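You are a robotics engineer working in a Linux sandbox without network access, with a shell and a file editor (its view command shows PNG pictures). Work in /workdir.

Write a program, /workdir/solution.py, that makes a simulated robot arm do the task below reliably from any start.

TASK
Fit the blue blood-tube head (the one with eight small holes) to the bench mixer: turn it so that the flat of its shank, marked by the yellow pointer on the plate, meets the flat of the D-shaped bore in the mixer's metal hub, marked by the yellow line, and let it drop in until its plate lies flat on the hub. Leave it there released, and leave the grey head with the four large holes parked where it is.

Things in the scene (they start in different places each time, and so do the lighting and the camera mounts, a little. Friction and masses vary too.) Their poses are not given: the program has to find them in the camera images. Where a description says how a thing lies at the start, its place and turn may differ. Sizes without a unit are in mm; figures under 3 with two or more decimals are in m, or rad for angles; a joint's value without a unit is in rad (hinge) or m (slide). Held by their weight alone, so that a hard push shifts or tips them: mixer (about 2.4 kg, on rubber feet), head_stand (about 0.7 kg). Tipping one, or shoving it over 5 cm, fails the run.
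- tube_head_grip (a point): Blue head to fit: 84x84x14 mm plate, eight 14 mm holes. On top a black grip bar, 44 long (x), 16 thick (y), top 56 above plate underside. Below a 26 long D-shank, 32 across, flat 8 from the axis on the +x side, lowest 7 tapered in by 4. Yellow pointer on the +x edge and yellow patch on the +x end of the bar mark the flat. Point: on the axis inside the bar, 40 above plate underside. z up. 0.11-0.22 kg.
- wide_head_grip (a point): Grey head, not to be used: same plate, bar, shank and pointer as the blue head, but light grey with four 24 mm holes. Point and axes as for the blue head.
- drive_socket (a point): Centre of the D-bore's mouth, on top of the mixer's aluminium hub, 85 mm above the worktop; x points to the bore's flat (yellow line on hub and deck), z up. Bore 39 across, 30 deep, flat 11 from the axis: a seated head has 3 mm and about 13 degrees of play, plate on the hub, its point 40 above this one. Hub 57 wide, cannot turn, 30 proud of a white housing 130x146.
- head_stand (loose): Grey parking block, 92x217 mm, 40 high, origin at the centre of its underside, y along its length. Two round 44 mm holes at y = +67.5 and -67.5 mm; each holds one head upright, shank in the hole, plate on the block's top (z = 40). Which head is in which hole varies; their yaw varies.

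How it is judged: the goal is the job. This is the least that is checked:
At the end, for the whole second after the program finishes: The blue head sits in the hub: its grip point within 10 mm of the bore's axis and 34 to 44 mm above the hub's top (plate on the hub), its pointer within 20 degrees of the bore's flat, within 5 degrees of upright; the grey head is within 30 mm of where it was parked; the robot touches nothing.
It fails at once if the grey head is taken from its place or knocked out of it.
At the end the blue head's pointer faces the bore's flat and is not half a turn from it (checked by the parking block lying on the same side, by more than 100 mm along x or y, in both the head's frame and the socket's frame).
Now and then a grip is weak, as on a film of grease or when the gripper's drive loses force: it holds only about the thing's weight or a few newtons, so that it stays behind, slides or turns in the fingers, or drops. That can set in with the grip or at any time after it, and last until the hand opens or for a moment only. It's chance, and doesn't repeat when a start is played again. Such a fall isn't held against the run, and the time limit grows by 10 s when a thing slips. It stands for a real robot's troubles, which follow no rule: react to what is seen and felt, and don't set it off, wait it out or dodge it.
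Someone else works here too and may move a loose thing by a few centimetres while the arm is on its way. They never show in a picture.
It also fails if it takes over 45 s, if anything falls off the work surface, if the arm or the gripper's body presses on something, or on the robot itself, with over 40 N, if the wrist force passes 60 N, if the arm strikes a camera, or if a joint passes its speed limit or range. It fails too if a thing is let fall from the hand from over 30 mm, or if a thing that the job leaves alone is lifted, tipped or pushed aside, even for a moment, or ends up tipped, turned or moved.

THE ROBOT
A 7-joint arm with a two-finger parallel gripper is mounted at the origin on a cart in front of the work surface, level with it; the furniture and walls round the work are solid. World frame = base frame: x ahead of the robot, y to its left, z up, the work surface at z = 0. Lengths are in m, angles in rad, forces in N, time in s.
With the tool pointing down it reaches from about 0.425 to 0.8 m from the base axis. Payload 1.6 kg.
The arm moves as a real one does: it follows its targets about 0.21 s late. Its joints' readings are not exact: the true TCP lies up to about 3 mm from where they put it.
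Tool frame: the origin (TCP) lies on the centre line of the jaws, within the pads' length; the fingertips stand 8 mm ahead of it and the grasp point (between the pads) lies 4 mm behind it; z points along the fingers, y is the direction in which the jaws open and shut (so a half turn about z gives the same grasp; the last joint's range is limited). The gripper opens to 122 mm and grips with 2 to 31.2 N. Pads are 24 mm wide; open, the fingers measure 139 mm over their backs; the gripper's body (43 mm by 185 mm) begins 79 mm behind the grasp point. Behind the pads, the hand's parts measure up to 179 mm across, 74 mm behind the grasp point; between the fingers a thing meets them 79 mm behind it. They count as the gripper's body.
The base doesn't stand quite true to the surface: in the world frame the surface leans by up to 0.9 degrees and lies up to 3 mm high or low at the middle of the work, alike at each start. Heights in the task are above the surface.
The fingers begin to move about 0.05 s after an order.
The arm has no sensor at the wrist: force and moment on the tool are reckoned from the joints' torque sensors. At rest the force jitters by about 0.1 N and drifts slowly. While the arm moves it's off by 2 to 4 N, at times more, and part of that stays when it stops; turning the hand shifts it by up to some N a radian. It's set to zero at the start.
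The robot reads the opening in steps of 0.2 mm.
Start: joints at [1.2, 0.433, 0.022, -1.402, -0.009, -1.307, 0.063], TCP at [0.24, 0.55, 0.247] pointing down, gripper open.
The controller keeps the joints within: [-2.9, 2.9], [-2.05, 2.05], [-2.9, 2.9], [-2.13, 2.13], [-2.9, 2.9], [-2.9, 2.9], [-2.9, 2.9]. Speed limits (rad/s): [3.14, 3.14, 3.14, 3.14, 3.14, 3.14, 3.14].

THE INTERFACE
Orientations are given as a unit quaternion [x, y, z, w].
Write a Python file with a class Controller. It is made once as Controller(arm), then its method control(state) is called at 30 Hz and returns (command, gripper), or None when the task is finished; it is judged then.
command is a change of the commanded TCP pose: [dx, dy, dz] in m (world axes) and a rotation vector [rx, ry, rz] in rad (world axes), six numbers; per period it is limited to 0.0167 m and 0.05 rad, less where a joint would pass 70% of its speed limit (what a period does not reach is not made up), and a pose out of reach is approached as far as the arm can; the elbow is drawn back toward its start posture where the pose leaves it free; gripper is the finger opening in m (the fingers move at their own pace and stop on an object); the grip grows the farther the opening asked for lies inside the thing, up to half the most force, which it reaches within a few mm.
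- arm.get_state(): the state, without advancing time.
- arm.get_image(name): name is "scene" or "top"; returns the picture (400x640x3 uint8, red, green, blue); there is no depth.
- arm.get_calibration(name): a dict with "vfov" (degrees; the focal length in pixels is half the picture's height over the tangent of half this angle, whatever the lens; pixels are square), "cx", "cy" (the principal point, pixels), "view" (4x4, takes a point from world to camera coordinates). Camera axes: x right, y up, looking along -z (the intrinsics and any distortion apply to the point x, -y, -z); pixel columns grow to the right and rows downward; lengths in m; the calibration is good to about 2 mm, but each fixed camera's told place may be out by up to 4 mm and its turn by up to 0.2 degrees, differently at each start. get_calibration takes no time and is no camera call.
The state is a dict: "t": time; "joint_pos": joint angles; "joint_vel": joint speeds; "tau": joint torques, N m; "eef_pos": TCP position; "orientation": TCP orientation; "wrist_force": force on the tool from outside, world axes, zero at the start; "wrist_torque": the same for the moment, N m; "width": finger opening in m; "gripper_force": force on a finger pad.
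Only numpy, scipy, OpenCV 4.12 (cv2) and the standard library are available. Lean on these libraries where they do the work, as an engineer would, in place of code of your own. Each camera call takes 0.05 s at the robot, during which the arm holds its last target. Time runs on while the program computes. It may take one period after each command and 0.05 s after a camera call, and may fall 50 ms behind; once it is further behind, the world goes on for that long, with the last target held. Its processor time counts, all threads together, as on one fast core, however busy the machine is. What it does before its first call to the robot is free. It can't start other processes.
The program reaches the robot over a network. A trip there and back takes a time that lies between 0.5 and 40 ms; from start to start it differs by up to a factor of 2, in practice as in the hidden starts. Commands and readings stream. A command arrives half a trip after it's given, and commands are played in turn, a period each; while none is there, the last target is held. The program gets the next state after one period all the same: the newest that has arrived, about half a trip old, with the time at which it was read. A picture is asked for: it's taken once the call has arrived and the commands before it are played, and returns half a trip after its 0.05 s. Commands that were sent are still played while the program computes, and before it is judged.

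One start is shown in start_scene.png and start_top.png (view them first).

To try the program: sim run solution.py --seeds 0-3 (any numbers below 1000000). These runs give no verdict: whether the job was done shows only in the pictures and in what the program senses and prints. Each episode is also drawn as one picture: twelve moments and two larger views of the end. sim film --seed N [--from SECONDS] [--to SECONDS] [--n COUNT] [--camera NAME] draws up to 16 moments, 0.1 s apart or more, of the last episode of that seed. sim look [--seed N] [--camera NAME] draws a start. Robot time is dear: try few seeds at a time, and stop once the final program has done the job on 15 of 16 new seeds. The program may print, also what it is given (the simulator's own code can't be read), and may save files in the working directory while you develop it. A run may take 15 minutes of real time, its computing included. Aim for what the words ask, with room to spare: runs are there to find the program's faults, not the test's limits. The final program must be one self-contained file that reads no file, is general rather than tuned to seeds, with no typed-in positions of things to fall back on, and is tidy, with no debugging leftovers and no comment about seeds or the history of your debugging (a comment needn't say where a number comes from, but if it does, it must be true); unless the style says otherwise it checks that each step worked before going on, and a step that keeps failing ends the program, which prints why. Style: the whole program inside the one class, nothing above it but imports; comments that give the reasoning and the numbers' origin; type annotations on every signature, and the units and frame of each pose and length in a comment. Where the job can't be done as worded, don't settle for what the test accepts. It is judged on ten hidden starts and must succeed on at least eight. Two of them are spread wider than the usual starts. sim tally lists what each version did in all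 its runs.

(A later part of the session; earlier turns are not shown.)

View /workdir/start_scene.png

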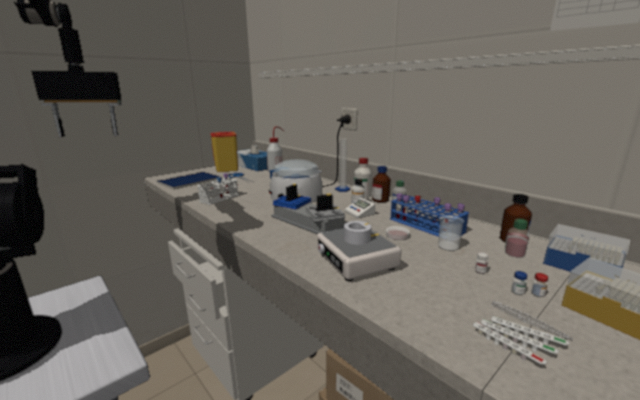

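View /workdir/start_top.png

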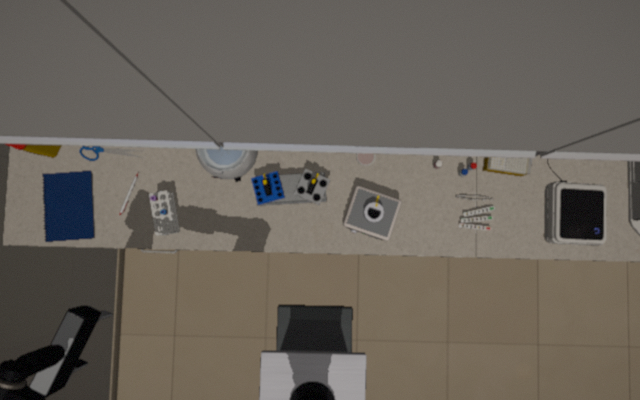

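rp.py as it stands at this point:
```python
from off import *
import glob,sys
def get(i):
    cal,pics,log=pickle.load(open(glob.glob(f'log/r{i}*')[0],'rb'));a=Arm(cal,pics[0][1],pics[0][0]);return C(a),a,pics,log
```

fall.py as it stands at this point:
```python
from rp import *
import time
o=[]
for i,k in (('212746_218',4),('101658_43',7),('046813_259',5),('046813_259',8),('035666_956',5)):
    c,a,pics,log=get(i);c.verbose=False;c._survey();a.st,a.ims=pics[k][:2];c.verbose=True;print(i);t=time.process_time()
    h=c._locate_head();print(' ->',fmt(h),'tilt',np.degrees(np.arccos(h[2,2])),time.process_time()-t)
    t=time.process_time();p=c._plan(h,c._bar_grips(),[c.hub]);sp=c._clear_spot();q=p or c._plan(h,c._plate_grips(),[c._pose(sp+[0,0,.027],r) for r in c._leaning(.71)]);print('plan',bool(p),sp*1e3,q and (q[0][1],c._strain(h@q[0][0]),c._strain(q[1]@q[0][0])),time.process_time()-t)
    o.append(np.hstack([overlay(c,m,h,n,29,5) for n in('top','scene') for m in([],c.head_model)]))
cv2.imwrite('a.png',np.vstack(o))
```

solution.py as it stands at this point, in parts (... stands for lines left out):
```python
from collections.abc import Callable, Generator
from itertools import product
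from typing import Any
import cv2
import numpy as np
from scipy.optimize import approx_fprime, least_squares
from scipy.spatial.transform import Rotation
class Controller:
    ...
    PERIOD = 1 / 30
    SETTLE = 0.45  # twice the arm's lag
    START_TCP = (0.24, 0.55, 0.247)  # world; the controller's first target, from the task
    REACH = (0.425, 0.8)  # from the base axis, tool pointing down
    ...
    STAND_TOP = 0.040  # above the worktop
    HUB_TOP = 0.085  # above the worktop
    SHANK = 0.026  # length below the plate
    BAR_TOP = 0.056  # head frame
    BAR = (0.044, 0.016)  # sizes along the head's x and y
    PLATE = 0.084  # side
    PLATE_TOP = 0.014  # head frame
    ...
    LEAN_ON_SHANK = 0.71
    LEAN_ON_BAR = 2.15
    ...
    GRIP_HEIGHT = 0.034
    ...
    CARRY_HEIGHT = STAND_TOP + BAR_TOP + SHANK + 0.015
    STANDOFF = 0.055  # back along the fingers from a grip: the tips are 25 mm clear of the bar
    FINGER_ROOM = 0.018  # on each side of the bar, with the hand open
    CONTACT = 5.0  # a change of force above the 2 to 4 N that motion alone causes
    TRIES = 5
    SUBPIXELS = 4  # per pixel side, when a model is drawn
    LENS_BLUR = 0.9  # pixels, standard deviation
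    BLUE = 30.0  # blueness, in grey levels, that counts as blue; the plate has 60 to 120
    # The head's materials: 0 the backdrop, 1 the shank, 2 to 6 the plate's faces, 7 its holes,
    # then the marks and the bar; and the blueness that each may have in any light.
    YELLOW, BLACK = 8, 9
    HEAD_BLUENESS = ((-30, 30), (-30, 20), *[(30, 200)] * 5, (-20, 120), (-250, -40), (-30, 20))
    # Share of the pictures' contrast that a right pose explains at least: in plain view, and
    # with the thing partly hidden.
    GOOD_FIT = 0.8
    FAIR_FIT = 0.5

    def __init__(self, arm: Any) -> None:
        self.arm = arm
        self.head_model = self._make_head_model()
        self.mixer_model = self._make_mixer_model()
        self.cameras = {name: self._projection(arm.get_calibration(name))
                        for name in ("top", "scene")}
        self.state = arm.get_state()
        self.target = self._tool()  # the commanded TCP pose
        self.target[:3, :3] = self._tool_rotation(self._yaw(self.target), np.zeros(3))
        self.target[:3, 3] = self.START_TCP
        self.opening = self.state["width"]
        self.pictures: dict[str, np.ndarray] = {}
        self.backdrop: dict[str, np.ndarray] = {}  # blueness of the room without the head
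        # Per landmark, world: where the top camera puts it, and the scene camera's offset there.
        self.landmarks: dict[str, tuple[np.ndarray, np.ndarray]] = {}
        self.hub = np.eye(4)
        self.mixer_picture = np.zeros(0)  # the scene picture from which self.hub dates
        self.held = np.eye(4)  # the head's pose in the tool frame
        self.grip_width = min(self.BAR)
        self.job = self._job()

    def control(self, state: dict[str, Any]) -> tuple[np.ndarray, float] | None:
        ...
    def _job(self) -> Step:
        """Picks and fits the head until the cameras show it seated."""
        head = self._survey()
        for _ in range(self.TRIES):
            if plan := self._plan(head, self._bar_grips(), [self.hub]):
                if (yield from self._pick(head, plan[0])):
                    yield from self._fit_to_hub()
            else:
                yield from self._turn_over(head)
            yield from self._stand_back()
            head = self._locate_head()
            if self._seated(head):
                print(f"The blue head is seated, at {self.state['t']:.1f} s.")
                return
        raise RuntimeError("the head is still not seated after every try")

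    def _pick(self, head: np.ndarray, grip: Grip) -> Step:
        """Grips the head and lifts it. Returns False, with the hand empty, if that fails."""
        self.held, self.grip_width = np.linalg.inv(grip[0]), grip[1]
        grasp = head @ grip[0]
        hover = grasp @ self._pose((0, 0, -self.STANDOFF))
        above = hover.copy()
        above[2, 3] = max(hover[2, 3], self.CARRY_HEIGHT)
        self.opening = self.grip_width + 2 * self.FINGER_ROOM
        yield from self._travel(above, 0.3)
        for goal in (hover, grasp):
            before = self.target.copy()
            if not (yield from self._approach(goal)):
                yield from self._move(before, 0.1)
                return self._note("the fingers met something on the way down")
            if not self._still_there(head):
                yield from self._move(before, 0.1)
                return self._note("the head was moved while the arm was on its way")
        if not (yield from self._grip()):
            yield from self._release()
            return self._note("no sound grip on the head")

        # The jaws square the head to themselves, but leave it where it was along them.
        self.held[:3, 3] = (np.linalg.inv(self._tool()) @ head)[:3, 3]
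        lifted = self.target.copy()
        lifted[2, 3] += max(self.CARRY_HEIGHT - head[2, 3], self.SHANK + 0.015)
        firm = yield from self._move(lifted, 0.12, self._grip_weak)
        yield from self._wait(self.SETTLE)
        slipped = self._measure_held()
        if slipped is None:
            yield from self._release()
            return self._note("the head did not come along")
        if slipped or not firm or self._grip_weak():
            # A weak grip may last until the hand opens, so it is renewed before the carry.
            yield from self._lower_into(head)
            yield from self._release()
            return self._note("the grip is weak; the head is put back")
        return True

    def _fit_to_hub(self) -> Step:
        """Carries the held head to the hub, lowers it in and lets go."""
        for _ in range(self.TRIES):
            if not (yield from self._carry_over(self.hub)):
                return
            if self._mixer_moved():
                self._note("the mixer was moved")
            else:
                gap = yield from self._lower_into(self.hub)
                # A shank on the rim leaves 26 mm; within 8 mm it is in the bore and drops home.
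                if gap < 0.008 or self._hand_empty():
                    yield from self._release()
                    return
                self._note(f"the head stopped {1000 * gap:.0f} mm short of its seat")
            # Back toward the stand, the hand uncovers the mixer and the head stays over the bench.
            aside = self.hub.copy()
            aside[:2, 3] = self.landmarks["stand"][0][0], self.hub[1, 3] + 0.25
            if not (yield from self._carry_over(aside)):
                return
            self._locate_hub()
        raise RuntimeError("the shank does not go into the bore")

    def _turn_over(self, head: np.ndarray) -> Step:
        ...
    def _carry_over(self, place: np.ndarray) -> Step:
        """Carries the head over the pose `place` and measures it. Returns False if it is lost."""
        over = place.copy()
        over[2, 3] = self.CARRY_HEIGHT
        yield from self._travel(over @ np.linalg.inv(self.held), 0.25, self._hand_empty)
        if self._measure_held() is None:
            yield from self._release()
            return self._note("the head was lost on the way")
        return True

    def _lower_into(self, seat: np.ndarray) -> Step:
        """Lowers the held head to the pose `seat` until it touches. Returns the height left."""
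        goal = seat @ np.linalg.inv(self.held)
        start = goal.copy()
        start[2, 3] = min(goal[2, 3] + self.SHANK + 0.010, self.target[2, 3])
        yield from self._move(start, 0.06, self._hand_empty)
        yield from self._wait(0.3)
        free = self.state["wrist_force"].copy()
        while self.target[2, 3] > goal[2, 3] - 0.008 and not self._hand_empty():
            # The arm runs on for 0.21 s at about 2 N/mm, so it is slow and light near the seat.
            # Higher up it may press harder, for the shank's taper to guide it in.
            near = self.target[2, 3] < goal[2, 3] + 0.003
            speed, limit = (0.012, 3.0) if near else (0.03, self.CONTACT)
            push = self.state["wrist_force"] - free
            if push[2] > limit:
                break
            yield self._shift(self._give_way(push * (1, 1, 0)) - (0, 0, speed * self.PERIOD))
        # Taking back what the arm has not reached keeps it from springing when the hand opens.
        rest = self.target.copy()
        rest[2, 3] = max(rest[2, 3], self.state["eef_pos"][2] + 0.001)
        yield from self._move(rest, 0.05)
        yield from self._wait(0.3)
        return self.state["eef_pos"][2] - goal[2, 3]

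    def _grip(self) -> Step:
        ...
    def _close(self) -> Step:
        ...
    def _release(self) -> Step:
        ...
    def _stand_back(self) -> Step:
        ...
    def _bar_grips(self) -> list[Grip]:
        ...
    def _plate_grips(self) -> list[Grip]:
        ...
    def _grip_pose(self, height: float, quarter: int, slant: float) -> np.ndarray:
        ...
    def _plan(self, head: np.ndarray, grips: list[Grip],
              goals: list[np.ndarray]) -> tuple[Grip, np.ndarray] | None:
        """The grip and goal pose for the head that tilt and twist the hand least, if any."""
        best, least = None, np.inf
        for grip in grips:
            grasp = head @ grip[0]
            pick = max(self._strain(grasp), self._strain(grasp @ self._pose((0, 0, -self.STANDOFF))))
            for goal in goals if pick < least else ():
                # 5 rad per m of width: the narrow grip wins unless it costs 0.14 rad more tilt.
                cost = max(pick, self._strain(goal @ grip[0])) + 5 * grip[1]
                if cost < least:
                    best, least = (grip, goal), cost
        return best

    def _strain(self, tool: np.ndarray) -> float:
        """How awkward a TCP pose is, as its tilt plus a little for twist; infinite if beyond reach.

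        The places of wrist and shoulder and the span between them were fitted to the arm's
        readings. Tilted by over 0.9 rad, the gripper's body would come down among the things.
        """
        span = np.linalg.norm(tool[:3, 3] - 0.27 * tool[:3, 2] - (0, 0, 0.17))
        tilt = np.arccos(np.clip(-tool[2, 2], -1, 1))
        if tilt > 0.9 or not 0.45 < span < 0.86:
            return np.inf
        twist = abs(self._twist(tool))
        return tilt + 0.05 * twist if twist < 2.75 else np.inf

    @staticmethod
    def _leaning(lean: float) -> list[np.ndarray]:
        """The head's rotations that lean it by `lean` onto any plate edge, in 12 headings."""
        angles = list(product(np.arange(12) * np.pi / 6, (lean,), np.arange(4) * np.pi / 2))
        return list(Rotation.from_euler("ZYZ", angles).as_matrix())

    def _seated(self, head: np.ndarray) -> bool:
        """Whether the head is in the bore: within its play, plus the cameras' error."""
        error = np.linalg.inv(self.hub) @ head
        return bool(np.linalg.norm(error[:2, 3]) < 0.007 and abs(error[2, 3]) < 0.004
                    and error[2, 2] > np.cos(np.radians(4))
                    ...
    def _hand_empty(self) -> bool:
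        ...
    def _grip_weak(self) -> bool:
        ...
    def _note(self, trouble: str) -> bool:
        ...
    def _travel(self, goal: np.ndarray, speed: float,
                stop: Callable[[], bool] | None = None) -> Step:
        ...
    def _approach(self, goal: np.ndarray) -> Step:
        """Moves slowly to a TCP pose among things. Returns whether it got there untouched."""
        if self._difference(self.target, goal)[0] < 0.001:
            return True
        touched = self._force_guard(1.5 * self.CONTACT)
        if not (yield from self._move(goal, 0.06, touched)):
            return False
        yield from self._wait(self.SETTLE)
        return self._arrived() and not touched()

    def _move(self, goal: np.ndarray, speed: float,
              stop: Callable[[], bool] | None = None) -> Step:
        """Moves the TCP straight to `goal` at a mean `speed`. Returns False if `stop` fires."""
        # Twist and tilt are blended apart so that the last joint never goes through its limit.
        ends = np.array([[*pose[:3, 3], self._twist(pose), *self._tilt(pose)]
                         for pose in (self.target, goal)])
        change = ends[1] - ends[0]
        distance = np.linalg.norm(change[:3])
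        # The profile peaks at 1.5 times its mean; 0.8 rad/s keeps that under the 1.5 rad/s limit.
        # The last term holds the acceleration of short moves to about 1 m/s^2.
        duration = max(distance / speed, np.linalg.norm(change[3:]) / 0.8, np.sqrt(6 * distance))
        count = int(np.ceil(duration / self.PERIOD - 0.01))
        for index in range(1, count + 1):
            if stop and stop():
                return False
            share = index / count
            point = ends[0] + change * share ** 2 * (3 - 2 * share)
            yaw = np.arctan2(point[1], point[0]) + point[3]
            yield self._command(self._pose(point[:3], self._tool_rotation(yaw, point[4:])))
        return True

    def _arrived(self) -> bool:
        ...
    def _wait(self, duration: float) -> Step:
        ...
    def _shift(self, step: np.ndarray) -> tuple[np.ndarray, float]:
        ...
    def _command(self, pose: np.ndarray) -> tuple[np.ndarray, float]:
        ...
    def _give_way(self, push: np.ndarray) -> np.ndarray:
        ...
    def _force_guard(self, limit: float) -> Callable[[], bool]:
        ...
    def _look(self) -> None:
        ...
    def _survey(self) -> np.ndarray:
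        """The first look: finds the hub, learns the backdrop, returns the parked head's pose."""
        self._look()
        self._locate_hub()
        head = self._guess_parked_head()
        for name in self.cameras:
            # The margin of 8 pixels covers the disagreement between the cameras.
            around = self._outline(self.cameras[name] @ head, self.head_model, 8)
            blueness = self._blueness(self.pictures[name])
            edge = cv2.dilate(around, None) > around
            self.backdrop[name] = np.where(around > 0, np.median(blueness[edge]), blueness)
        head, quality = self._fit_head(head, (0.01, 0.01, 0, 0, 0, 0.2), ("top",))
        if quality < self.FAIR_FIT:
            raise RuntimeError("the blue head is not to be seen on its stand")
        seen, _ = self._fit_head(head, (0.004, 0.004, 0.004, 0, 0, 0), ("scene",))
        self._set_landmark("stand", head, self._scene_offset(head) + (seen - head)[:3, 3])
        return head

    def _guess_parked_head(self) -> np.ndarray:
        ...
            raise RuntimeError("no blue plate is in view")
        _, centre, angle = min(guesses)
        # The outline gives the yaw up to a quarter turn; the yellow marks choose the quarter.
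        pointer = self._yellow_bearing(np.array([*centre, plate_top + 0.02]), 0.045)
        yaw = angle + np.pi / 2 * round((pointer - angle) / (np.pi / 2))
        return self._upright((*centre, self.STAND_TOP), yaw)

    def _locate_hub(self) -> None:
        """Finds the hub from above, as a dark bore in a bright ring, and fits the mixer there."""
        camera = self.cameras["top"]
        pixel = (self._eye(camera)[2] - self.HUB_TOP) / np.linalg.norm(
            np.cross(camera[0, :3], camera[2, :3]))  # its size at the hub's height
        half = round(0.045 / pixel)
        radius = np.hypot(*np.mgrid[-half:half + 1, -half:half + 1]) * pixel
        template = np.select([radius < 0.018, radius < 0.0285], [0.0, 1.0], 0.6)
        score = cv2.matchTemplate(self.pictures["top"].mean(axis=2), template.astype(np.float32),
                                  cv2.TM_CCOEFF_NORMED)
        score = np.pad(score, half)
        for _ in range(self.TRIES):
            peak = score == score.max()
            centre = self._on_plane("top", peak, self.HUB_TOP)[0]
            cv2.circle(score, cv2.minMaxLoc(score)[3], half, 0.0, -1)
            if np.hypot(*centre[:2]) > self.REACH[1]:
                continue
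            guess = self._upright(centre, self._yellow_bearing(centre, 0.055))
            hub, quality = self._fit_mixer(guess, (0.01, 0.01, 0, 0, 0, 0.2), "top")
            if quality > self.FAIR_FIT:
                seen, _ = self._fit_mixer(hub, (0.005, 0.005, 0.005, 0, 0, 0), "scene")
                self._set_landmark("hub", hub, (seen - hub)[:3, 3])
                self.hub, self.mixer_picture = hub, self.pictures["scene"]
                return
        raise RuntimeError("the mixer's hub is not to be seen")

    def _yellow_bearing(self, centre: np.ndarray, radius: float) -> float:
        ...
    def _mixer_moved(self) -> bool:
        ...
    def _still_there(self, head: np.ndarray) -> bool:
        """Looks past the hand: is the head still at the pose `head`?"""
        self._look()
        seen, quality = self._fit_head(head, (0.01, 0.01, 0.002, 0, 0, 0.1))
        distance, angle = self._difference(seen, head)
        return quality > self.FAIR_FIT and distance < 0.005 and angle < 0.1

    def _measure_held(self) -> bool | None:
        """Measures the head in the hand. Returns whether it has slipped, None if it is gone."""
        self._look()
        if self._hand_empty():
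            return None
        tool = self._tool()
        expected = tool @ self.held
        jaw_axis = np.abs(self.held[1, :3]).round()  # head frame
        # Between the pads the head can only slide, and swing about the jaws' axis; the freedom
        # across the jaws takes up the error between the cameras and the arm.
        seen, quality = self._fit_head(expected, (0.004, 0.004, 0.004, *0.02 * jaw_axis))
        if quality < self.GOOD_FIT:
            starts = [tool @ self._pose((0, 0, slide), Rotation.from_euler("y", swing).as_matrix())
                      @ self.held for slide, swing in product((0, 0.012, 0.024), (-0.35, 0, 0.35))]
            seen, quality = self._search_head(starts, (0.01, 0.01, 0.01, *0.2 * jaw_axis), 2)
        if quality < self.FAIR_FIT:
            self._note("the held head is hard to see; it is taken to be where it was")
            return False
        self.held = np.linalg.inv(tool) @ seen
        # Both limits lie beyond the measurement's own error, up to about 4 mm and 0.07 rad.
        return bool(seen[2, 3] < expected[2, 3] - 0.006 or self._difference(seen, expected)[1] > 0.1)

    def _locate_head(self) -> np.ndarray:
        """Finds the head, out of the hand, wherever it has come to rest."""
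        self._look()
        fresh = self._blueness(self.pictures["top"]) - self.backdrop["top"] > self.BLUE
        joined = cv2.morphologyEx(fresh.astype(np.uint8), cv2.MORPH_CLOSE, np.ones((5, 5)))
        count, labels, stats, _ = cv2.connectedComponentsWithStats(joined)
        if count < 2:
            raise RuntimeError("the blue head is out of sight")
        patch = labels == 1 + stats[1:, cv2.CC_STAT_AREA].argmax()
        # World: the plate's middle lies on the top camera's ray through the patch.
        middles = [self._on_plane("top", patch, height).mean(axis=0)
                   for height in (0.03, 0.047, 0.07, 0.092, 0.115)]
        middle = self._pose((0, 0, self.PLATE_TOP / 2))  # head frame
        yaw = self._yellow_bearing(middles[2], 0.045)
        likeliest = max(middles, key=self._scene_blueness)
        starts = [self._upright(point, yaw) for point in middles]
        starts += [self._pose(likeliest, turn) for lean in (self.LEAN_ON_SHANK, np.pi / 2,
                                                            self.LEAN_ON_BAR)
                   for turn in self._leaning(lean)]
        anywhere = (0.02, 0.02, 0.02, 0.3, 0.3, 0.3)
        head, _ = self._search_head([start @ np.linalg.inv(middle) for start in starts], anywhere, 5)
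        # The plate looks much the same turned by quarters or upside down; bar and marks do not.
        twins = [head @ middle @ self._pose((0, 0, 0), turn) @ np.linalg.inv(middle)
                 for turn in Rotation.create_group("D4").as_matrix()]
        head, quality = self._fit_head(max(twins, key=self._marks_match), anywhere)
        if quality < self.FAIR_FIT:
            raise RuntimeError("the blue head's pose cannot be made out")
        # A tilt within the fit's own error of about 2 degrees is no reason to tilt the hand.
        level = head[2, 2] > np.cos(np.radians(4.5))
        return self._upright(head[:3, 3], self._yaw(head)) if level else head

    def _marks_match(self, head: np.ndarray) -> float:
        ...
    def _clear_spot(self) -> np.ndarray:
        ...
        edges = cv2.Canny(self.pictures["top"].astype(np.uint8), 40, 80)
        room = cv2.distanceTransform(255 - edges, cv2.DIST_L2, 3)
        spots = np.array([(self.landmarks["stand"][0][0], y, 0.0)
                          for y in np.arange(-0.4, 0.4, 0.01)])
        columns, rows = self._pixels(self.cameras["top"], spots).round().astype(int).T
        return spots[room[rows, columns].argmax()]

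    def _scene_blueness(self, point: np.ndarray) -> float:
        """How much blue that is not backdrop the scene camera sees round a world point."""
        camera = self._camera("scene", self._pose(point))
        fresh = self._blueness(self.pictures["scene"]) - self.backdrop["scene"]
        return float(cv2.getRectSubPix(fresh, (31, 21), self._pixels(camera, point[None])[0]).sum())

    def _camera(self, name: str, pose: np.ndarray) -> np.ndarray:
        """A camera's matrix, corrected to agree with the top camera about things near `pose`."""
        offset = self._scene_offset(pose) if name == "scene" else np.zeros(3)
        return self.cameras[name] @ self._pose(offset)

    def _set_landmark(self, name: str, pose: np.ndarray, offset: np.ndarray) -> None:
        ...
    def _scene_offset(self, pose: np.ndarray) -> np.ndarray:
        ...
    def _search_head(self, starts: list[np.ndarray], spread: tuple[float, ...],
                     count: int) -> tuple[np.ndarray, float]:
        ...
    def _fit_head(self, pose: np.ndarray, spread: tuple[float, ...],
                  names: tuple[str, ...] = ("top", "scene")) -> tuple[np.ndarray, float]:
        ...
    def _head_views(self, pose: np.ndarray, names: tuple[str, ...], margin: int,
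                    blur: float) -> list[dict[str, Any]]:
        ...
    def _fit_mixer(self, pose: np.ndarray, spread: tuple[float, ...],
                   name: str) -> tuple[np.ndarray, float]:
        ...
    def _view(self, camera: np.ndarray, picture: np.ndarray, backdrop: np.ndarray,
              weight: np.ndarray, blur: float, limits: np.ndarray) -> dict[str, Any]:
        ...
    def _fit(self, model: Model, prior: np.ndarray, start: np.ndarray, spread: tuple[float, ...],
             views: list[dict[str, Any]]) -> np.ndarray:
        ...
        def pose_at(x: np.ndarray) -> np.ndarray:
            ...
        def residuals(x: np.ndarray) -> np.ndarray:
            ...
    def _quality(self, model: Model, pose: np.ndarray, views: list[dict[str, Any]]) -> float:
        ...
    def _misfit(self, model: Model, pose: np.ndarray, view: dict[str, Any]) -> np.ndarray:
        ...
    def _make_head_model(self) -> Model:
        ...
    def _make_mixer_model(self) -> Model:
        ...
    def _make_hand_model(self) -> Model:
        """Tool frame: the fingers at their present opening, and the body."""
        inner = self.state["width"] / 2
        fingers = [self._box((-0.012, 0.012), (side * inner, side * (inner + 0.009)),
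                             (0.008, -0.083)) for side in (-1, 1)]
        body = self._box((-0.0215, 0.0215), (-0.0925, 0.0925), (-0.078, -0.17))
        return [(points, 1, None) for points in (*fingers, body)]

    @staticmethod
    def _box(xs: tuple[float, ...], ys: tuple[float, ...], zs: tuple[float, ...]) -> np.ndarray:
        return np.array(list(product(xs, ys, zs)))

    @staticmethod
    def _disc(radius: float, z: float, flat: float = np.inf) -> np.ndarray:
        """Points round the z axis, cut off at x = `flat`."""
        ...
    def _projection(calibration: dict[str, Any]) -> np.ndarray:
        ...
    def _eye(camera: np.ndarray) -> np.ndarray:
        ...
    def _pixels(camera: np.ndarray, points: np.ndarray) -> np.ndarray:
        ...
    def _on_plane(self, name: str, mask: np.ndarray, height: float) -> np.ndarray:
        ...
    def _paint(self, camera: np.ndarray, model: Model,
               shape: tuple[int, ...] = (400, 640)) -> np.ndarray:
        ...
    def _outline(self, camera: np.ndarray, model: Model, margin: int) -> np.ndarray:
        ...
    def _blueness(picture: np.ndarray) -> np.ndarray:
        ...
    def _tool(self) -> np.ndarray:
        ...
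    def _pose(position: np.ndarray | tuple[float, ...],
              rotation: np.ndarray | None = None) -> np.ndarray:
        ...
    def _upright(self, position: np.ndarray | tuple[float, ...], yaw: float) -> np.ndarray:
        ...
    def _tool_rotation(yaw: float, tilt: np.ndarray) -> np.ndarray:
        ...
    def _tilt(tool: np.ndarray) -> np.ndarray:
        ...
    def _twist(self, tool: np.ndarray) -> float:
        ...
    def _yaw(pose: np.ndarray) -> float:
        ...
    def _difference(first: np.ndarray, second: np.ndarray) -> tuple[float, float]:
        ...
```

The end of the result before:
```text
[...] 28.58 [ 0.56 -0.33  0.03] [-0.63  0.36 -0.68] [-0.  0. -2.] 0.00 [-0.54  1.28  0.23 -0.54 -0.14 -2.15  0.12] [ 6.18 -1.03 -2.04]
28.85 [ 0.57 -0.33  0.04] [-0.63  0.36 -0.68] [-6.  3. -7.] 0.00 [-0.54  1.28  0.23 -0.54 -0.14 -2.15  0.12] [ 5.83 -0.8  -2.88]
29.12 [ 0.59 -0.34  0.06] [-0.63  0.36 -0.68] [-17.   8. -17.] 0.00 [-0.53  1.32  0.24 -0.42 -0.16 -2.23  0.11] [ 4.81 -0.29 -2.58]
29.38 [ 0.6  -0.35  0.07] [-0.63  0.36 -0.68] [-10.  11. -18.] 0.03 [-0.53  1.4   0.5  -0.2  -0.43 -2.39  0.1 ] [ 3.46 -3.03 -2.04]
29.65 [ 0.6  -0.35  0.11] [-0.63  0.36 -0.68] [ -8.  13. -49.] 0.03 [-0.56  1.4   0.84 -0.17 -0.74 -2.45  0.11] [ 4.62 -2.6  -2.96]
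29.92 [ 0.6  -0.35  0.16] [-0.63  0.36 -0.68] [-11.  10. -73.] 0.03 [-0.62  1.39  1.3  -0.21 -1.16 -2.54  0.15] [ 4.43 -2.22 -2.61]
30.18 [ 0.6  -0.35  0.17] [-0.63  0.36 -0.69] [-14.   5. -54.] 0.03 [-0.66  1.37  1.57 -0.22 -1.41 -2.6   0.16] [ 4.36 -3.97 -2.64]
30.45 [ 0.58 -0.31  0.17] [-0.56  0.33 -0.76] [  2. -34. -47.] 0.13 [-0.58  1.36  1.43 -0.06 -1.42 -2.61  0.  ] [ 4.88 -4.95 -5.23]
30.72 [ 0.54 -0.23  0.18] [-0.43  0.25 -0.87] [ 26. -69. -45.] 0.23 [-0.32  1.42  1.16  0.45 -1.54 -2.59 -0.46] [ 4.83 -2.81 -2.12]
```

```bash
cd /workdir; sed -i "s/for i,k in (.*):/for i,k in eval(sys.argv[1]):/; s/^    h=c._locate_head();/    c.FAIR_FIT=-9;h=c._locate_head();/" fall.py; OMP_NUM_THREADS=1 python3 fall.py "[('546807_967',5)]"
```

View /workdir/a.png

```text
546807_967
   head ('top', 'scene') [156.8 260.   23. ] [ 0.  0. 61.] d [0. 0. 0.] q 0.000 t 0.03
   head ('top', 'scene') [160.9 257.   40. ] [ 0.  0. 61.] d [0. 0. 0.] q 0.000 t 0.03
   head ('top', 'scene') [166.5 253.   63. ] [ 0.  0. 61.] d [0. 0. 0.] q 0.000 t 0.03
   head ('top', 'scene') [171.9 249.1  85. ] [ 0.  0. 61.] d [0. 0. 0.] q 0.000 t 0.04
   head ('top', 'scene') [177.5 245.1 108. ] [ 0.  0. 61.] d [0. 0. 0.] q 0.000 t 0.04
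   head ('top', 'scene') [156.8 260.   23. ] [ 0.  0. 61.] d [0. 0. 0.] q 0.000 t 0.04
 -> [156.8 260.   23. ] [ 0.  0. 61.] tilt 8.537736462515939e-07 0.35135561699999984
plan True [571.5 -40.    0. ] (0.016, np.float64(0.5018066445175088), np.float64(0.5025228008703408)) 0.04354386099999985
```

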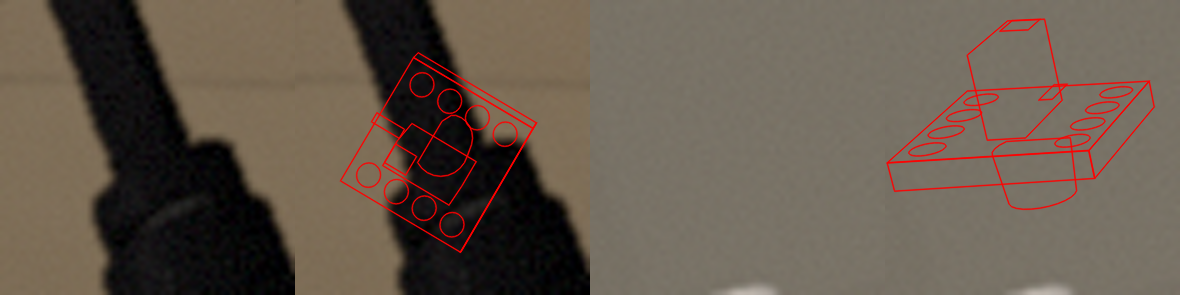

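```bash
cd /workdir; python3 - <<'E'
s=open('solution.py').read()
def rep(a,b):
    global s
    assert s.count(a)==1,a
    s=s.replace(a,b)
def between(a,b,new):
    global s
    i=s.index(a);j=s.index(b,i);s=s[:i]+new+s[j:]
rep('''        fresh = self._blueness(self.pictures["top"]) - self.backdrop["top"] > self.BLUE
        joined = cv2.morphologyEx(fresh.astype(np.uint8), cv2.MORPH_CLOSE, np.ones((5, 5)))
''','''        joined = cv2.morphologyEx(self._fresh_blue("top"), cv2.MORPH_CLOSE, np.ones((5, 5)))
''')
between("    def _scene_blueness","    def _camera(",'''    def _fresh_blue(self, name: str) -> np.ndarray:
        """A mask of the pixels that are blue now and were not so in the backdrop."""
        floor = np.maximum(self.backdrop[name], 0.0)  # black on a yellowish ground is not blue
        return (self._blueness(self.pictures[name]) > floor + self.BLUE).astype(np.uint8)

    def _scene_blueness(self, point: np.ndarray) -> float:
        """How many freshly blue pixels the scene camera sees within a plate's size of a point."""
        centre = self._pixels(self._camera("scene", self._pose(point)), point[None])[0]
        return float(cv2.getRectSubPix(self._fresh_blue("scene"), (31, 21), centre).sum())

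''')
rep('''            grasp = head @ grip[0]
            pick = max(self._strain(grasp), self._strain(grasp @ self._pose((0, 0, -self.STANDOFF))))
''','''            pick = self._strain(head @ grip[0])
''')
between("    def _strain","    @staticmethod\n    def _leaning",'''    def _strain(self, tool: np.ndarray) -> float:
        """How awkward it is to work at a TCP pose, in rad of tilt; infinite if beyond the arm.

        Tilted by over 0.9 rad, the gripper's body would come down among the things. The span
        from shoulder (0.17 above the base) to wrist (0.27 behind the TCP) runs from 0.45 to 0.89,
        as fitted to the arm's readings; past 0.84 the arm is so straight that its elbow swings.
        """
        tilt = np.arccos(np.clip(-tool[2, 2], -1, 1))
        if tilt > 0.9:
            return np.inf
        back = tool[:3, 3] - self.STANDOFF * tool[:3, 2]
        path = np.array([tool[:3, 3], back, (*back[:2], self.CARRY_HEIGHT + self.GRIP_HEIGHT)])
        spans = np.linalg.norm(path - 0.27 * tool[:3, 2] - (0, 0, 0.17), axis=1)
        twist = abs(self._twist(tool))
        if spans.min() < 0.45 or spans.max() > 0.84 or twist > 2.75:
            return np.inf
        return tilt + 0.05 * twist + max(0.0, spans.max() - 0.75)

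''')
open('solution.py','w').write(s)
E
OMP_NUM_THREADS=1 python3 fall.py "[('546807_967',5),('212746_489',5),('046813_372',5)]" | grep -v "  head"; cat solution.py devtail.py droptail.py > drop.py; sim run drop.py --seeds 20,23 | grep -v look;  cat solution.py devtail.py > dev.py; sim run dev.py --seeds 30-35 | grep -v look
```

```text
546807_967
 -> [702.3  -3.8  43.5] [179.2 -66.4 134.9] tilt 113.64045080916351 2.1912693690000005
plan False [571.5 -40.    0. ] (0.084, np.float64(0.7235129749966264), np.float64(0.717627114094495)) 0.11897086299999948
212746_489
 -> [672.6  30.   39.9] [-128.1    1.2   26.1] tilt 128.09529815285734 0.8482304659999995
plan False [ 574.5 -330.     0. ] (0.084, np.float64(0.8352102155693343), np.float64(0.8158979712474076)) 0.15395880999999978
046813_372
 -> [671.9   5.8  40.4] [171.9  85.9 113. ] tilt 94.10729061403427 2.7582356280000004
plan False [ 524.2 -250.     0. ] (0.084, np.float64(0.5372454560243903), np.float64(0.5120819192354479)) 0.14799566499999983
seed 20: stopped at 45.00 s: out of time (45.0 s, 1.43 s of it while the program computed)
  peaks (forces smoothed over 0.04 s; joint_speed as a share of its limit): {'wrist_N': 7.65, 'joint_speed': 0.68}; upsets: ['mixer was moved 26 mm at 2.3 s']
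  printed:
    id 212746_757
    head [574.5  66.1  40. ] [  0.   0. -22.] hub [ 634.  -157.5   85. ] [0.  0.  0.9]
     6.5 close True [0. 0. 0.] Fmax [0.8 0.5 2. ] 15.6
    DROP 8.7917 0.48937778311917907 [ 0.6 -0.   0.2]
    At 10.8 s: the head was lost on the way.
     rel [ 32.2 182.2 -44.5] [-128.9    0.8   16.4]
    At 12.7 s: the head's grip bar is out of the hand's reach.
     20.4 close True [0. 0. 0.] Fmax [1.3 0.6 0.5] 15.7
     29.2 lower gap 5.6 Fmax [3.7 3.3 5.8] Fend [2.  2.  4.3]
     rel [ -61.7 -171.7  -58.5] [-40.    1.1 -91.1]
     39.5 close True [0. 0. 0.] Fmax [0.7 1.  0.3] 15.6
    At 43.4 s: the mixer was moved.
seed 23: stopped at 55.00 s: out of time (55.0 s, 1.68 s of it while the program computed)
  peaks (forces smoothed over 0.04 s; joint_speed as a share of its limit): {'wrist_N': 6.04, 'joint_speed': 0.47}; upsets: ['mixer was moved 27 mm at 15.3 s']
  printed:
    id 546807_57
    head [571.5 329.3  40. ] [  0.    0.  -14.7] hub [ 655.7 -247.2   85. ] [  0.    0.  -17.8]
     6.1 close True [0. 0. 0.] Fmax [0.7 1.4 3.1] 15.6
    DROP 8.4833 0.20967508678281738 [0.6 0.2 0.2]
    At 10.4 s: the head was lost on the way.
     rel [-28.  251.3 -42.6] [-179.1   66.   -25. ]
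    At 12.4 s: the head's grip bar is out of the hand's reach.
     19.0 close True [0. 0. 0.] Fmax [0.7 0.6 0.5] 15.6
     27.4 lower gap 1.7 Fmax [4.7 1.4 8.3] Fend [-3.2  0.9  7.9]
     rel [-141.7  171.5  -58.7] [  -0.2  -40.9 -133.1]
     41.3 close True [0. 0. 0.] Fmax [1.1 1.  2.3] 15.6
    At 46.7 s: the mixer was moved.
     53.3 lower gap 0.2 Fmax [1.6 1.4 7.9] Fend [0.6 0.4 7.3]
seed 20 drawn, picture: /workdir/pics/film_28_20.png
seed 23 drawn, picture: /workdir/pics/film_28_23.png
2 run
seed 30: ran (17.28 s, 1.0 s of it while the program computed)
  peaks (forces smoothed over 0.04 s; joint_speed as a share of its limit): {'wrist_N': 6.59, 'joint_speed': 0.27}
  printed:
    id 300578_691
    head [519.1 132.9  40. ] [ 0.   0.  -7.2] hub [ 539.7 -242.3   85. ] [0.  0.  4.2]
     6.4 close True [0. 0. 0.] Fmax [0.4 0.8 1.6] 15.6
     12.6 lower gap 2.0 Fmax [2.2 1.7 6.4] Fend [-1.3 -0.5  5.9]
     rel [-0.3  0.3  0. ] [0.  0.  0.1]
    The blue head is seated, at 15.5 s.
seed 31: ran (21.55 s, 1.41 s of it while the program computed)
  peaks (forces smoothed over 0.04 s; joint_speed as a share of its limit): {'wrist_N': 4.38, 'joint_speed': 0.21}; upsets: ['mixer was moved 18 mm at 8.9 s']
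  printed:
    id 995113_167
    head [652.2 138.   40. ] [0. 0. 3.] hub [ 616.2 -198.    85. ] [ 0.   0.  -1.3]
     6.5 close True [0. 0. 0.] Fmax [0.6 0.5 3.2] 15.6
    At 10.0 s: the mixer was moved.
     16.9 lower gap 1.9 Fmax [1.2 3.  5.7] Fend [ 0.1 -2.4  5.6]
     rel [-1.9 -0.2  0.7] [0.  0.  0.4]
    The blue head is seated, at 19.9 s.
seed 32: ran (17.08 s, 0.51 s of it while the program computed)
  peaks (forces smoothed over 0.04 s; joint_speed as a share of its limit): {'wrist_N': 4.58, 'joint_speed': 0.22}
  printed:
    id 966554_128
    head [518.5 182.4  40. ] [  0.    0.  -10.7] hub [ 682.3 -119.1   85. ] [ 0.   0.  -8.2]
     6.1 close True [0. 0. 0.] Fmax [0.9 2.8 2.6] 15.6
     12.4 lower gap -0.8 Fmax [2.1 2.  6. ] Fend [-0.   0.6  5.5]
     rel [-0.  -0.1 -1.6] [0. 0. 0.]
    The blue head is seated, at 15.5 s.
seed 33: ran (23.07 s, 1.04 s of it while the program computed)
  peaks (forces smoothed over 0.04 s; joint_speed as a share of its limit): {'wrist_N': 2.02, 'joint_speed': 0.35}; upsets: ['mixer was moved 18 mm at 10.1 s']
  printed:
    id 990122_926
    head [556.8 151.4  40. ] [  0.    0.  -50.3] hub [ 670.8 -221.4   85. ] [  0.    0.  -11.3]
     7.4 close True [0. 0. 0.] Fmax [0.5 0.9 2.5] 15.6
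    At 11.1 s: the mixer was moved.
     18.3 lower gap -4.6 Fmax [2.4 1.8 2.4] Fend [ 1.  -0.2  1.8]
     rel [ 0.1 -2.  -2.4] [0.  0.  0.3]
    The blue head is seated, at 21.4 s.
seed 34: ran (17.17 s, 0.66 s of it while the program computed)
  peaks (forces smoothed over 0.04 s; joint_speed as a share of its limit): {'wrist_N': 3.48, 'joint_speed': 0.23}
  printed:
    id 260862_717
    head [626.6  10.2  40. ] [ 0.   0.  26.2] hub [ 587.4 -246.1   85. ] [0.  0.  6.8]
     6.7 close True [0. 0. 0.] Fmax [0.5 0.5 1.8] 15.5
     12.5 lower gap 1.3 Fmax [1.4 1.6 3.7] Fend [-0.8  0.2  3.7]
     rel [-0.2  1.5  0.1] [0.  0.  0.3]
    The blue head is seated, at 15.5 s.
seed 35: ran (21.67 s, 1.09 s of it while the program computed)
  peaks (forces smoothed over 0.04 s; joint_speed as a share of its limit): {'wrist_N': 5.32, 'joint_speed': 0.27}; upsets: ['mixer was moved 22 mm at 2.6 s']
  printed:
    id 491153_781
    head [661.8   2.9  40. ] [ 0.   0.  -1.3] hub [ 636.9 -264.7   85. ] [ 0.   0.  20.4]
     6.9 close True [0. 0. 0.] Fmax [0.8 0.5 2.9] 15.5
    At 10.2 s: the mixer was moved.
     16.7 lower gap 2.2 Fmax [1.8 1.8 6.9] Fend [-0.4 -0.3  5.9]
     rel [-0.1 -1.1  1.4] [0.  0.  0.4]
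    The blue head is seated, at 19.8 s.
seed 30 drawn, picture: /workdir/pics/film_34_30.png
seed 31 drawn, picture: /workdir/pics/film_34_31.png
seed 32 drawn, picture: /workdir/pics/film_34_32.png
seed 33 drawn, picture: /workdir/pics/film_34_33.png
seed 34 drawn, picture: /workdir/pics/film_34_34.png
seed 35 drawn, picture: /workdir/pics/film_34_35.png
6 run
```

```bash
cd /workdir; python3 - <<'E'
s=open('solution.py').read()
def rep(a,b):
    global s
    assert s.count(a)==1,a
    s=s.replace(a,b)
def between(a,b,new):
    global s
    i=s.index(a);j=s.index(b,i);s=s[:i]+new+s[j:]
between("        head = self._survey()\n","    def _pick(",'''        head = self._survey()
        for _ in range(self.TRIES):
            if plan := self._plan(head, self._bar_grips(), [self.hub]):
                if (yield from self._pick(head, plan[0])):
                    yield from self._fit_to_hub()
            else:
                yield from self._turn_over(head)
            # Standing back takes 3 s; with no time for that, a look past the hand has to do.
            if self.state["t"] > self.TIME_LIMIT - 5.0 and self._still_there(self.hub):
                break
            yield from self._stand_back()
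            head = self._locate_head()
            if self._seated(head):
                break
            if self._mixer_moved():
                self._locate_hub()  # if the head hides it, the check over the hub comes back to it
        else:
            raise RuntimeError("the head is still not seated after every try")
        print(f"The blue head is seated, at {self.state['t']:.1f} s.")

''')
between('''            if self._mixer_moved():
                self._note("the mixer was moved")''',"            # Back toward the stand",'''            if not self._mixer_moved():
                gap = yield from self._lower_into(self.hub)
                self._look()
                # A shank on the rim leaves 26 mm; within 8 mm it is in the bore and drops home.
                if self._hand_empty() or (gap < 0.008 and not self._mixer_moved()):
                    yield from self._release()
                    return
                self._note(f"the head is not in the bore, {1000 * gap:.0f} mm above its seat")
            else:
                self._note("the mixer was moved")
''')
rep('''                return
            self._locate_hub()
''','''                return
            if not self._locate_hub():
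                raise RuntimeError("the mixer's hub is no longer to be seen")
''')
rep('''        self._look()
        self._locate_hub()
''','''        self._look()
        if not self._locate_hub():
            raise RuntimeError("the mixer's hub is not to be seen")
''')
rep('''def _locate_hub(self) -> None:
        """Finds the hub from above, as a dark bore in a bright ring, and fits the mixer there."""''','''def _locate_hub(self) -> bool:
        """Finds the hub from above, as a dark bore in a bright ring. Returns whether it could."""''')
rep('''                return
        raise RuntimeError("the mixer's hub is not to be seen")''','''                return True
        return False''')
rep("    TRIES = 5\n","    TRIES = 5\n    TIME_LIMIT = 45.0\n")
rep("self._move(start, 0.06, self._hand_empty)","self._move(start, 0.1, self._hand_empty)")
rep("self._move(goal, 0.06, touched)","self._move(goal, 0.07, touched)")
rep("0.8 rad/s keeps","0.95 rad/s keeps");rep("change[3:]) / 0.8,","change[3:]) / 0.95,")
open('solution.py','w').write(s)
E
cat > stress.py <<'E'
from rp import *
from multiprocessing import Pool
def one(f):
    i=f[5:-4];c,a,pics,log=get(i);c.verbose=False;h=c._survey();out=[i]
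    if len(pics)<5: return i
    rng=np.random.default_rng(1)
    for k in (1,2):
        a.st,a.ims=pics[k][:2];r=[c._still_there(h)]
        for d in (.010,.02,.03,.045):
            for t in rng.uniform(0,6.28,3): r.append(c._still_there(c._pose((d*np.cos(t),d*np.sin(t),0))@h))
        out.append(''.join('TF'[not x] for x in r))
    for k in (3,4):
        a.st,a.ims,held=pics[k];c.held=held.copy()
        if c._measure_held() is None: continue
        ref=c.held.copy();r=[]
        for sl,sw in ((-.01,0),(-.022,0),(0,.3),(-.01,-.25),(-.015,.5)):
            c.held=c._pose((0,0,sl),Ro.from_euler('y',sw).as_matrix())@ref;x=c._measure_held();d,an=c._difference(c.held,ref);r.append('%s%.0f/%.0f'%(str(x)[0],d*1e3,np.degrees(an)))
        out.append(' '.join(r))
    return ' | '.join(out)
for r in Pool(4).map(one,sorted(glob.glob('log/r*'))[::2]): print(r)
E
OMP_NUM_THREADS=1 python3 stress.py
```

```text
At 9.4 s: the held head is hard to see; it is taken to be where it was.
At 9.4 s: the held head is hard to see; it is taken to be where it was.
At 9.4 s: the held head is hard to see; it is taken to be where it was.
At 9.4 s: the held head is hard to see; it is taken to be where it was.
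At 9.4 s: the held head is hard to see; it is taken to be where it was.
At 9.4 s: the held head is hard to see; it is taken to be where it was.
At 11.9 s: the held head is hard to see; it is taken to be where it was.
At 11.9 s: the held head is hard to see; it is taken to be where it was.
At 11.9 s: the held head is hard to see; it is taken to be where it was.
At 11.9 s: the held head is hard to see; it is taken to be where it was.
At 11.9 s: the held head is hard to see; it is taken to be where it was.
At 11.9 s: the held head is hard to see; it is taken to be where it was.
035666_956 | TFFFFFFFFFFFF | TFFFFFFFFFFFF | T1/0 T0/0 T0/0 T0/0 T0/0
046813_372 | TFFFFFFFFFFFF | TFFFFFFFFFFFF | T0/0 T0/0 T0/1 T1/2 T0/0
212746_218 | TFFFFFFFFFFFF | TFFFFFFFFFFFF | T0/0 T0/0 T0/0 T0/0 T0/0 | F10/0 F22/0 F11/17 F14/14 F26/29
212746_757 | TFFFFFFFFFFFF | TFFFFFFFFFFFF | T0/0 T0/0 T1/0 T1/0 T0/0
274845_790 | TFFFFFFFFFFFF | TFFFFFFFFFFFF | T0/0 T0/0 T1/0 T0/0 T14/21
425074_335 | TFFFFFFFFFFFF | TFFFFFFFFFFFF | T0/0 T1/0 T0/1 T0/0 T0/1 | T0/0 T0/0 T0/0 T0/0 T1/2
546807_220
546807_967 | TFFFFFFFFFFFF | TFFFFFFFFFFFF | T0/0 T0/0 T0/1 T1/0 T1/2
851488_530 | TFFFFFFFFFFFF | TFFFFFFFFFFFF | F10/0 F22/0 F10/17 F14/14 F25/29 | T3/1 T3/1 T7/6 F9/14 T8/6
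990122_926 | TFFFFFFFFFFFF | TFFFFFFFFFFFF | T0/0 T0/0 T0/1 T0/0 T0/1 | T0/0 T0/0 T0/0 T0/0 T0/0
995113_167 | TFFFFFFFFFFFF | TFFFFFFFFFFFF | T0/0 T0/1 T0/0 F10/14 T0/0 | T1/1 T1/1 T1/0 T1/0 T0/0
```

```bash
cd /workdir; python3 - <<'E'
s=open('solution.py').read()
def rep(a,b):
    global s
    assert s.count(a)==1,a
    s=s.replace(a,b)
def between(a,b,new):
    global s
    i=s.index(a);j=s.index(b,i);s=s[:i]+new+s[j:]
between("        seen, quality = self._fit_head(expected","        if quality < self.FAIR_FIT:\n            self._note",'''        slips = [self._pose((0, 0, slide), Rotation.from_euler("y", swing).as_matrix())
                 for slide, swing in product((0.024, 0.012, 0.0), (-0.5, 0.5, -0.25, 0.25, 0.0))]
        seen, quality = self._search_head([tool @ slip @ self.held for slip in slips],
                                          (0.004, 0.004, 0.004, *0.04 * jaw_axis), 2)
''')
between("    # Share of the pictures' contrast","    def __init__",'''    # The least share of the pictures' contrast that a right pose explains, even in long shadows
    # or partly hidden. In plain view it explains about 0.9; a look-alike of the hub about 0.25.
    FAIR_FIT = 0.5

''')
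open('solution.py','w').write(s)
E
grep -n GOOD solution.py
cat > stress.py <<'E'
from rp import *
from multiprocessing import Pool
class D(C):
    def _search_head(s,*a):
        r=super()._search_head(*a);s.q=r[1];return r
def one(f):
    i=f[5:-4];c,a,pics,log=get(i);c.__class__=D;c.verbose=False;h=c._survey();out=[i]
    for k in [k for k,p in enumerate(pics) if p[0]['gripper_force']>10][:2]:
        a.st,a.ims,held=pics[k];c.held=held.copy();x=c._measure_held()
        ref=c.held.copy();r=['%s q%.2f'%(x,c.q),fmt(np.linalg.inv(held)@ref)]
        for sl,sw in ((-.01,0),(0,.3),(-.01,-.25),(-.015,.5)):
            c.held=c._pose((0,0,sl),Ro.from_euler('y',sw).as_matrix())@ref;x=c._measure_held();d,an=c._difference(c.held,ref);r.append('%s%.0f/%.0f'%(str(x)[0],d*1e3,np.degrees(an)))
        out.append(' '.join(r))
    return '\n    '.join(out)
for r in Pool(4).map(one,sorted(glob.glob('log/r*'))): print(r)
E
OMP_NUM_THREADS=1 python3 stress.py
```

```text
035666_956
    False q0.84 [-1.1  4.6 -0.3] [ 0.  -0.4  0. ] T0/0 T1/0 T1/0 T0/0
    False q0.89 [-4.9 -0.8  0.6] [2.1 0.  0. ] T0/0 T0/0 T0/0 T0/1
046813_259
    False q0.94 [ 0.4 -1.1  0.4] [ 0.  -0.2  0. ] T0/0 T0/0 T1/0 T1/0
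046813_372
    False q0.94 [ 0.5 -1.1  1. ] [-0.  -0.3  0. ] T0/0 T0/0 T0/1 T0/0
    False q0.94 [-4.6 -2.2 -0.9] [-0.   0.3  0. ] T1/0 T1/0 T0/0 T1/0
101658_43
    False q0.96 [-1.   1.1 -0.9] [-0.   4.2 -0. ] T0/0 T0/0 T0/0 T0/0
    False q0.95 [-0.4 -2.   1.4] [ 0.   0.3 -0. ] T0/0 T0/0 T0/0 T0/0
212746_218
    False q0.93 [-0.3 -4.5 -2.4] [0.  1.9 0. ] T0/0 T0/0 T0/0 T0/0
212746_489
    False q0.92 [ 0.7 -2.6  0.8] [-0.   0.3 -0. ] T1/0 T2/0 T1/0 T1/0
    False q0.97 [-4.3 -0.3 -0.7] [1.2 0.  0. ] T0/0 T0/0 T0/0 T1/1
212746_757
    False q0.92 [ 0.5 -3.7  1.1] [-0.   0.2 -0. ] T1/0 T0/0 T0/0 T0/0
    False q0.97 [-3.6 -0.5  0.9] [1.2 0.  0. ] T0/1 T1/1 T0/0 T0/0
260862_717
    False q0.91 [1.5 0.5 2.2] [0.  0.4 0. ] T0/0 T0/0 T0/0 T1/0
    True q0.82 [-1.7 -4.  -7.1] [-0.   5.2 -0. ] T0/0 T0/0 T1/1 T0/0
274845_790
    False q0.91 [0.2 4.2 0.1] [-0.   3.2 -0. ] T0/0 T0/0 T0/0 T0/0
    False q0.72 [3.3 2.2 0.3] [ 0.   0.7 -0. ] T0/1 T0/0 T1/1 T0/1
300578_691
    False q0.90 [ 1.2 -1.2 -0.2] [-0.  -1.2  0. ] T0/0 T0/0 T0/0 T0/0
    False q0.84 [ 1.3  1.5 -1. ] [0.  1.4 0. ] T1/0 T0/0 T1/0 T1/1
425074_335
    False q0.96 [0.1 1.3 0. ] [-0.  -1.5  0. ] T0/0 T0/0 T0/0 T0/0
    False q0.80 [-0.4  2.  -2.4] [-0.   1.9  0. ] T0/0 T0/0 T0/0 T0/0
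491153_781
    False q0.83 [-0.   2.2 -0.1] [-0.   3.1 -0. ] T0/0 T0/0 T0/0 T0/0
    False q0.86 [2.9 2.3 0.2] [ 0. -2.  0.] T0/0 T0/0 T0/0 T0/0
546807_220
546807_57
    False q0.96 [-0.3 -0.9 -0.3] [ 0.  -0.1  0. ] T0/0 T1/1 T1/1 T0/0
    False q0.76 [-1.7 -1.  -1.2] [ 0. -2. -0.] T1/0 T1/0 T0/0 T1/0
546807_967
    False q0.96 [-0.2 -1.2  0.1] [-0.  -0.7  0. ] T1/0 T0/0 T0/0 T0/0
837874_825
    False q0.90 [-0.1 -0.8 -0.7] [0.  2.4 0. ] T1/1 T0/0 T1/1 T0/0
    False q0.92 [0.  3.5 0.2] [-0.  -1.7 -0. ] T0/0 T0/0 T1/0 T0/0
851488_530
    False q0.96 [ 0.2 -0.8  2.8] [-0.  -0.3 -0. ] T0/0 T0/1 T0/0 T0/0
    False q0.69 [-1.3  3.4 -5.2] [0.  0.2 0. ] T0/0 T0/0 T0/0 T0/0
966554_128
    False q0.93 [1.7 7.1 1.5] [ 0.  -3.6  0. ] T0/1 T0/1 T0/0 T0/0
    False q0.77 [ 0.   0.1 -4.2] [ 0.  5. -0.] T0/0 T0/0 T0/0 T0/0
990122_926
    False q0.94 [ 0.2 -1.   0.6] [ 0.  -0.3 -0. ] T0/0 T0/1 T0/0 T0/0
    True q0.73 [ 0.9  2.4 -9.8] [-0.  -0.3  0. ] T0/0 T0/0 T0/0 T0/0
993633_17
    False q0.91 [ 0.9 -2.4  0.1] [-0.  -1.6  0. ] T0/0 T0/1 T0/1 T0/0
    False q0.79 [ 2.3  2.1 -3.9] [-0.  1.  0.] T0/0 T0/0 T1/0 T0/0
995113_167
    False q0.82 [-0.2  2.6  2.2] [-0.   1.8  0. ] T0/0 T0/1 T0/1 T0/0
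    False q0.70 [ 1.9  0.5 -0.6] [ 0.  -2.7  0. ] T0/0 T0/1 T0/0 T0/1
```

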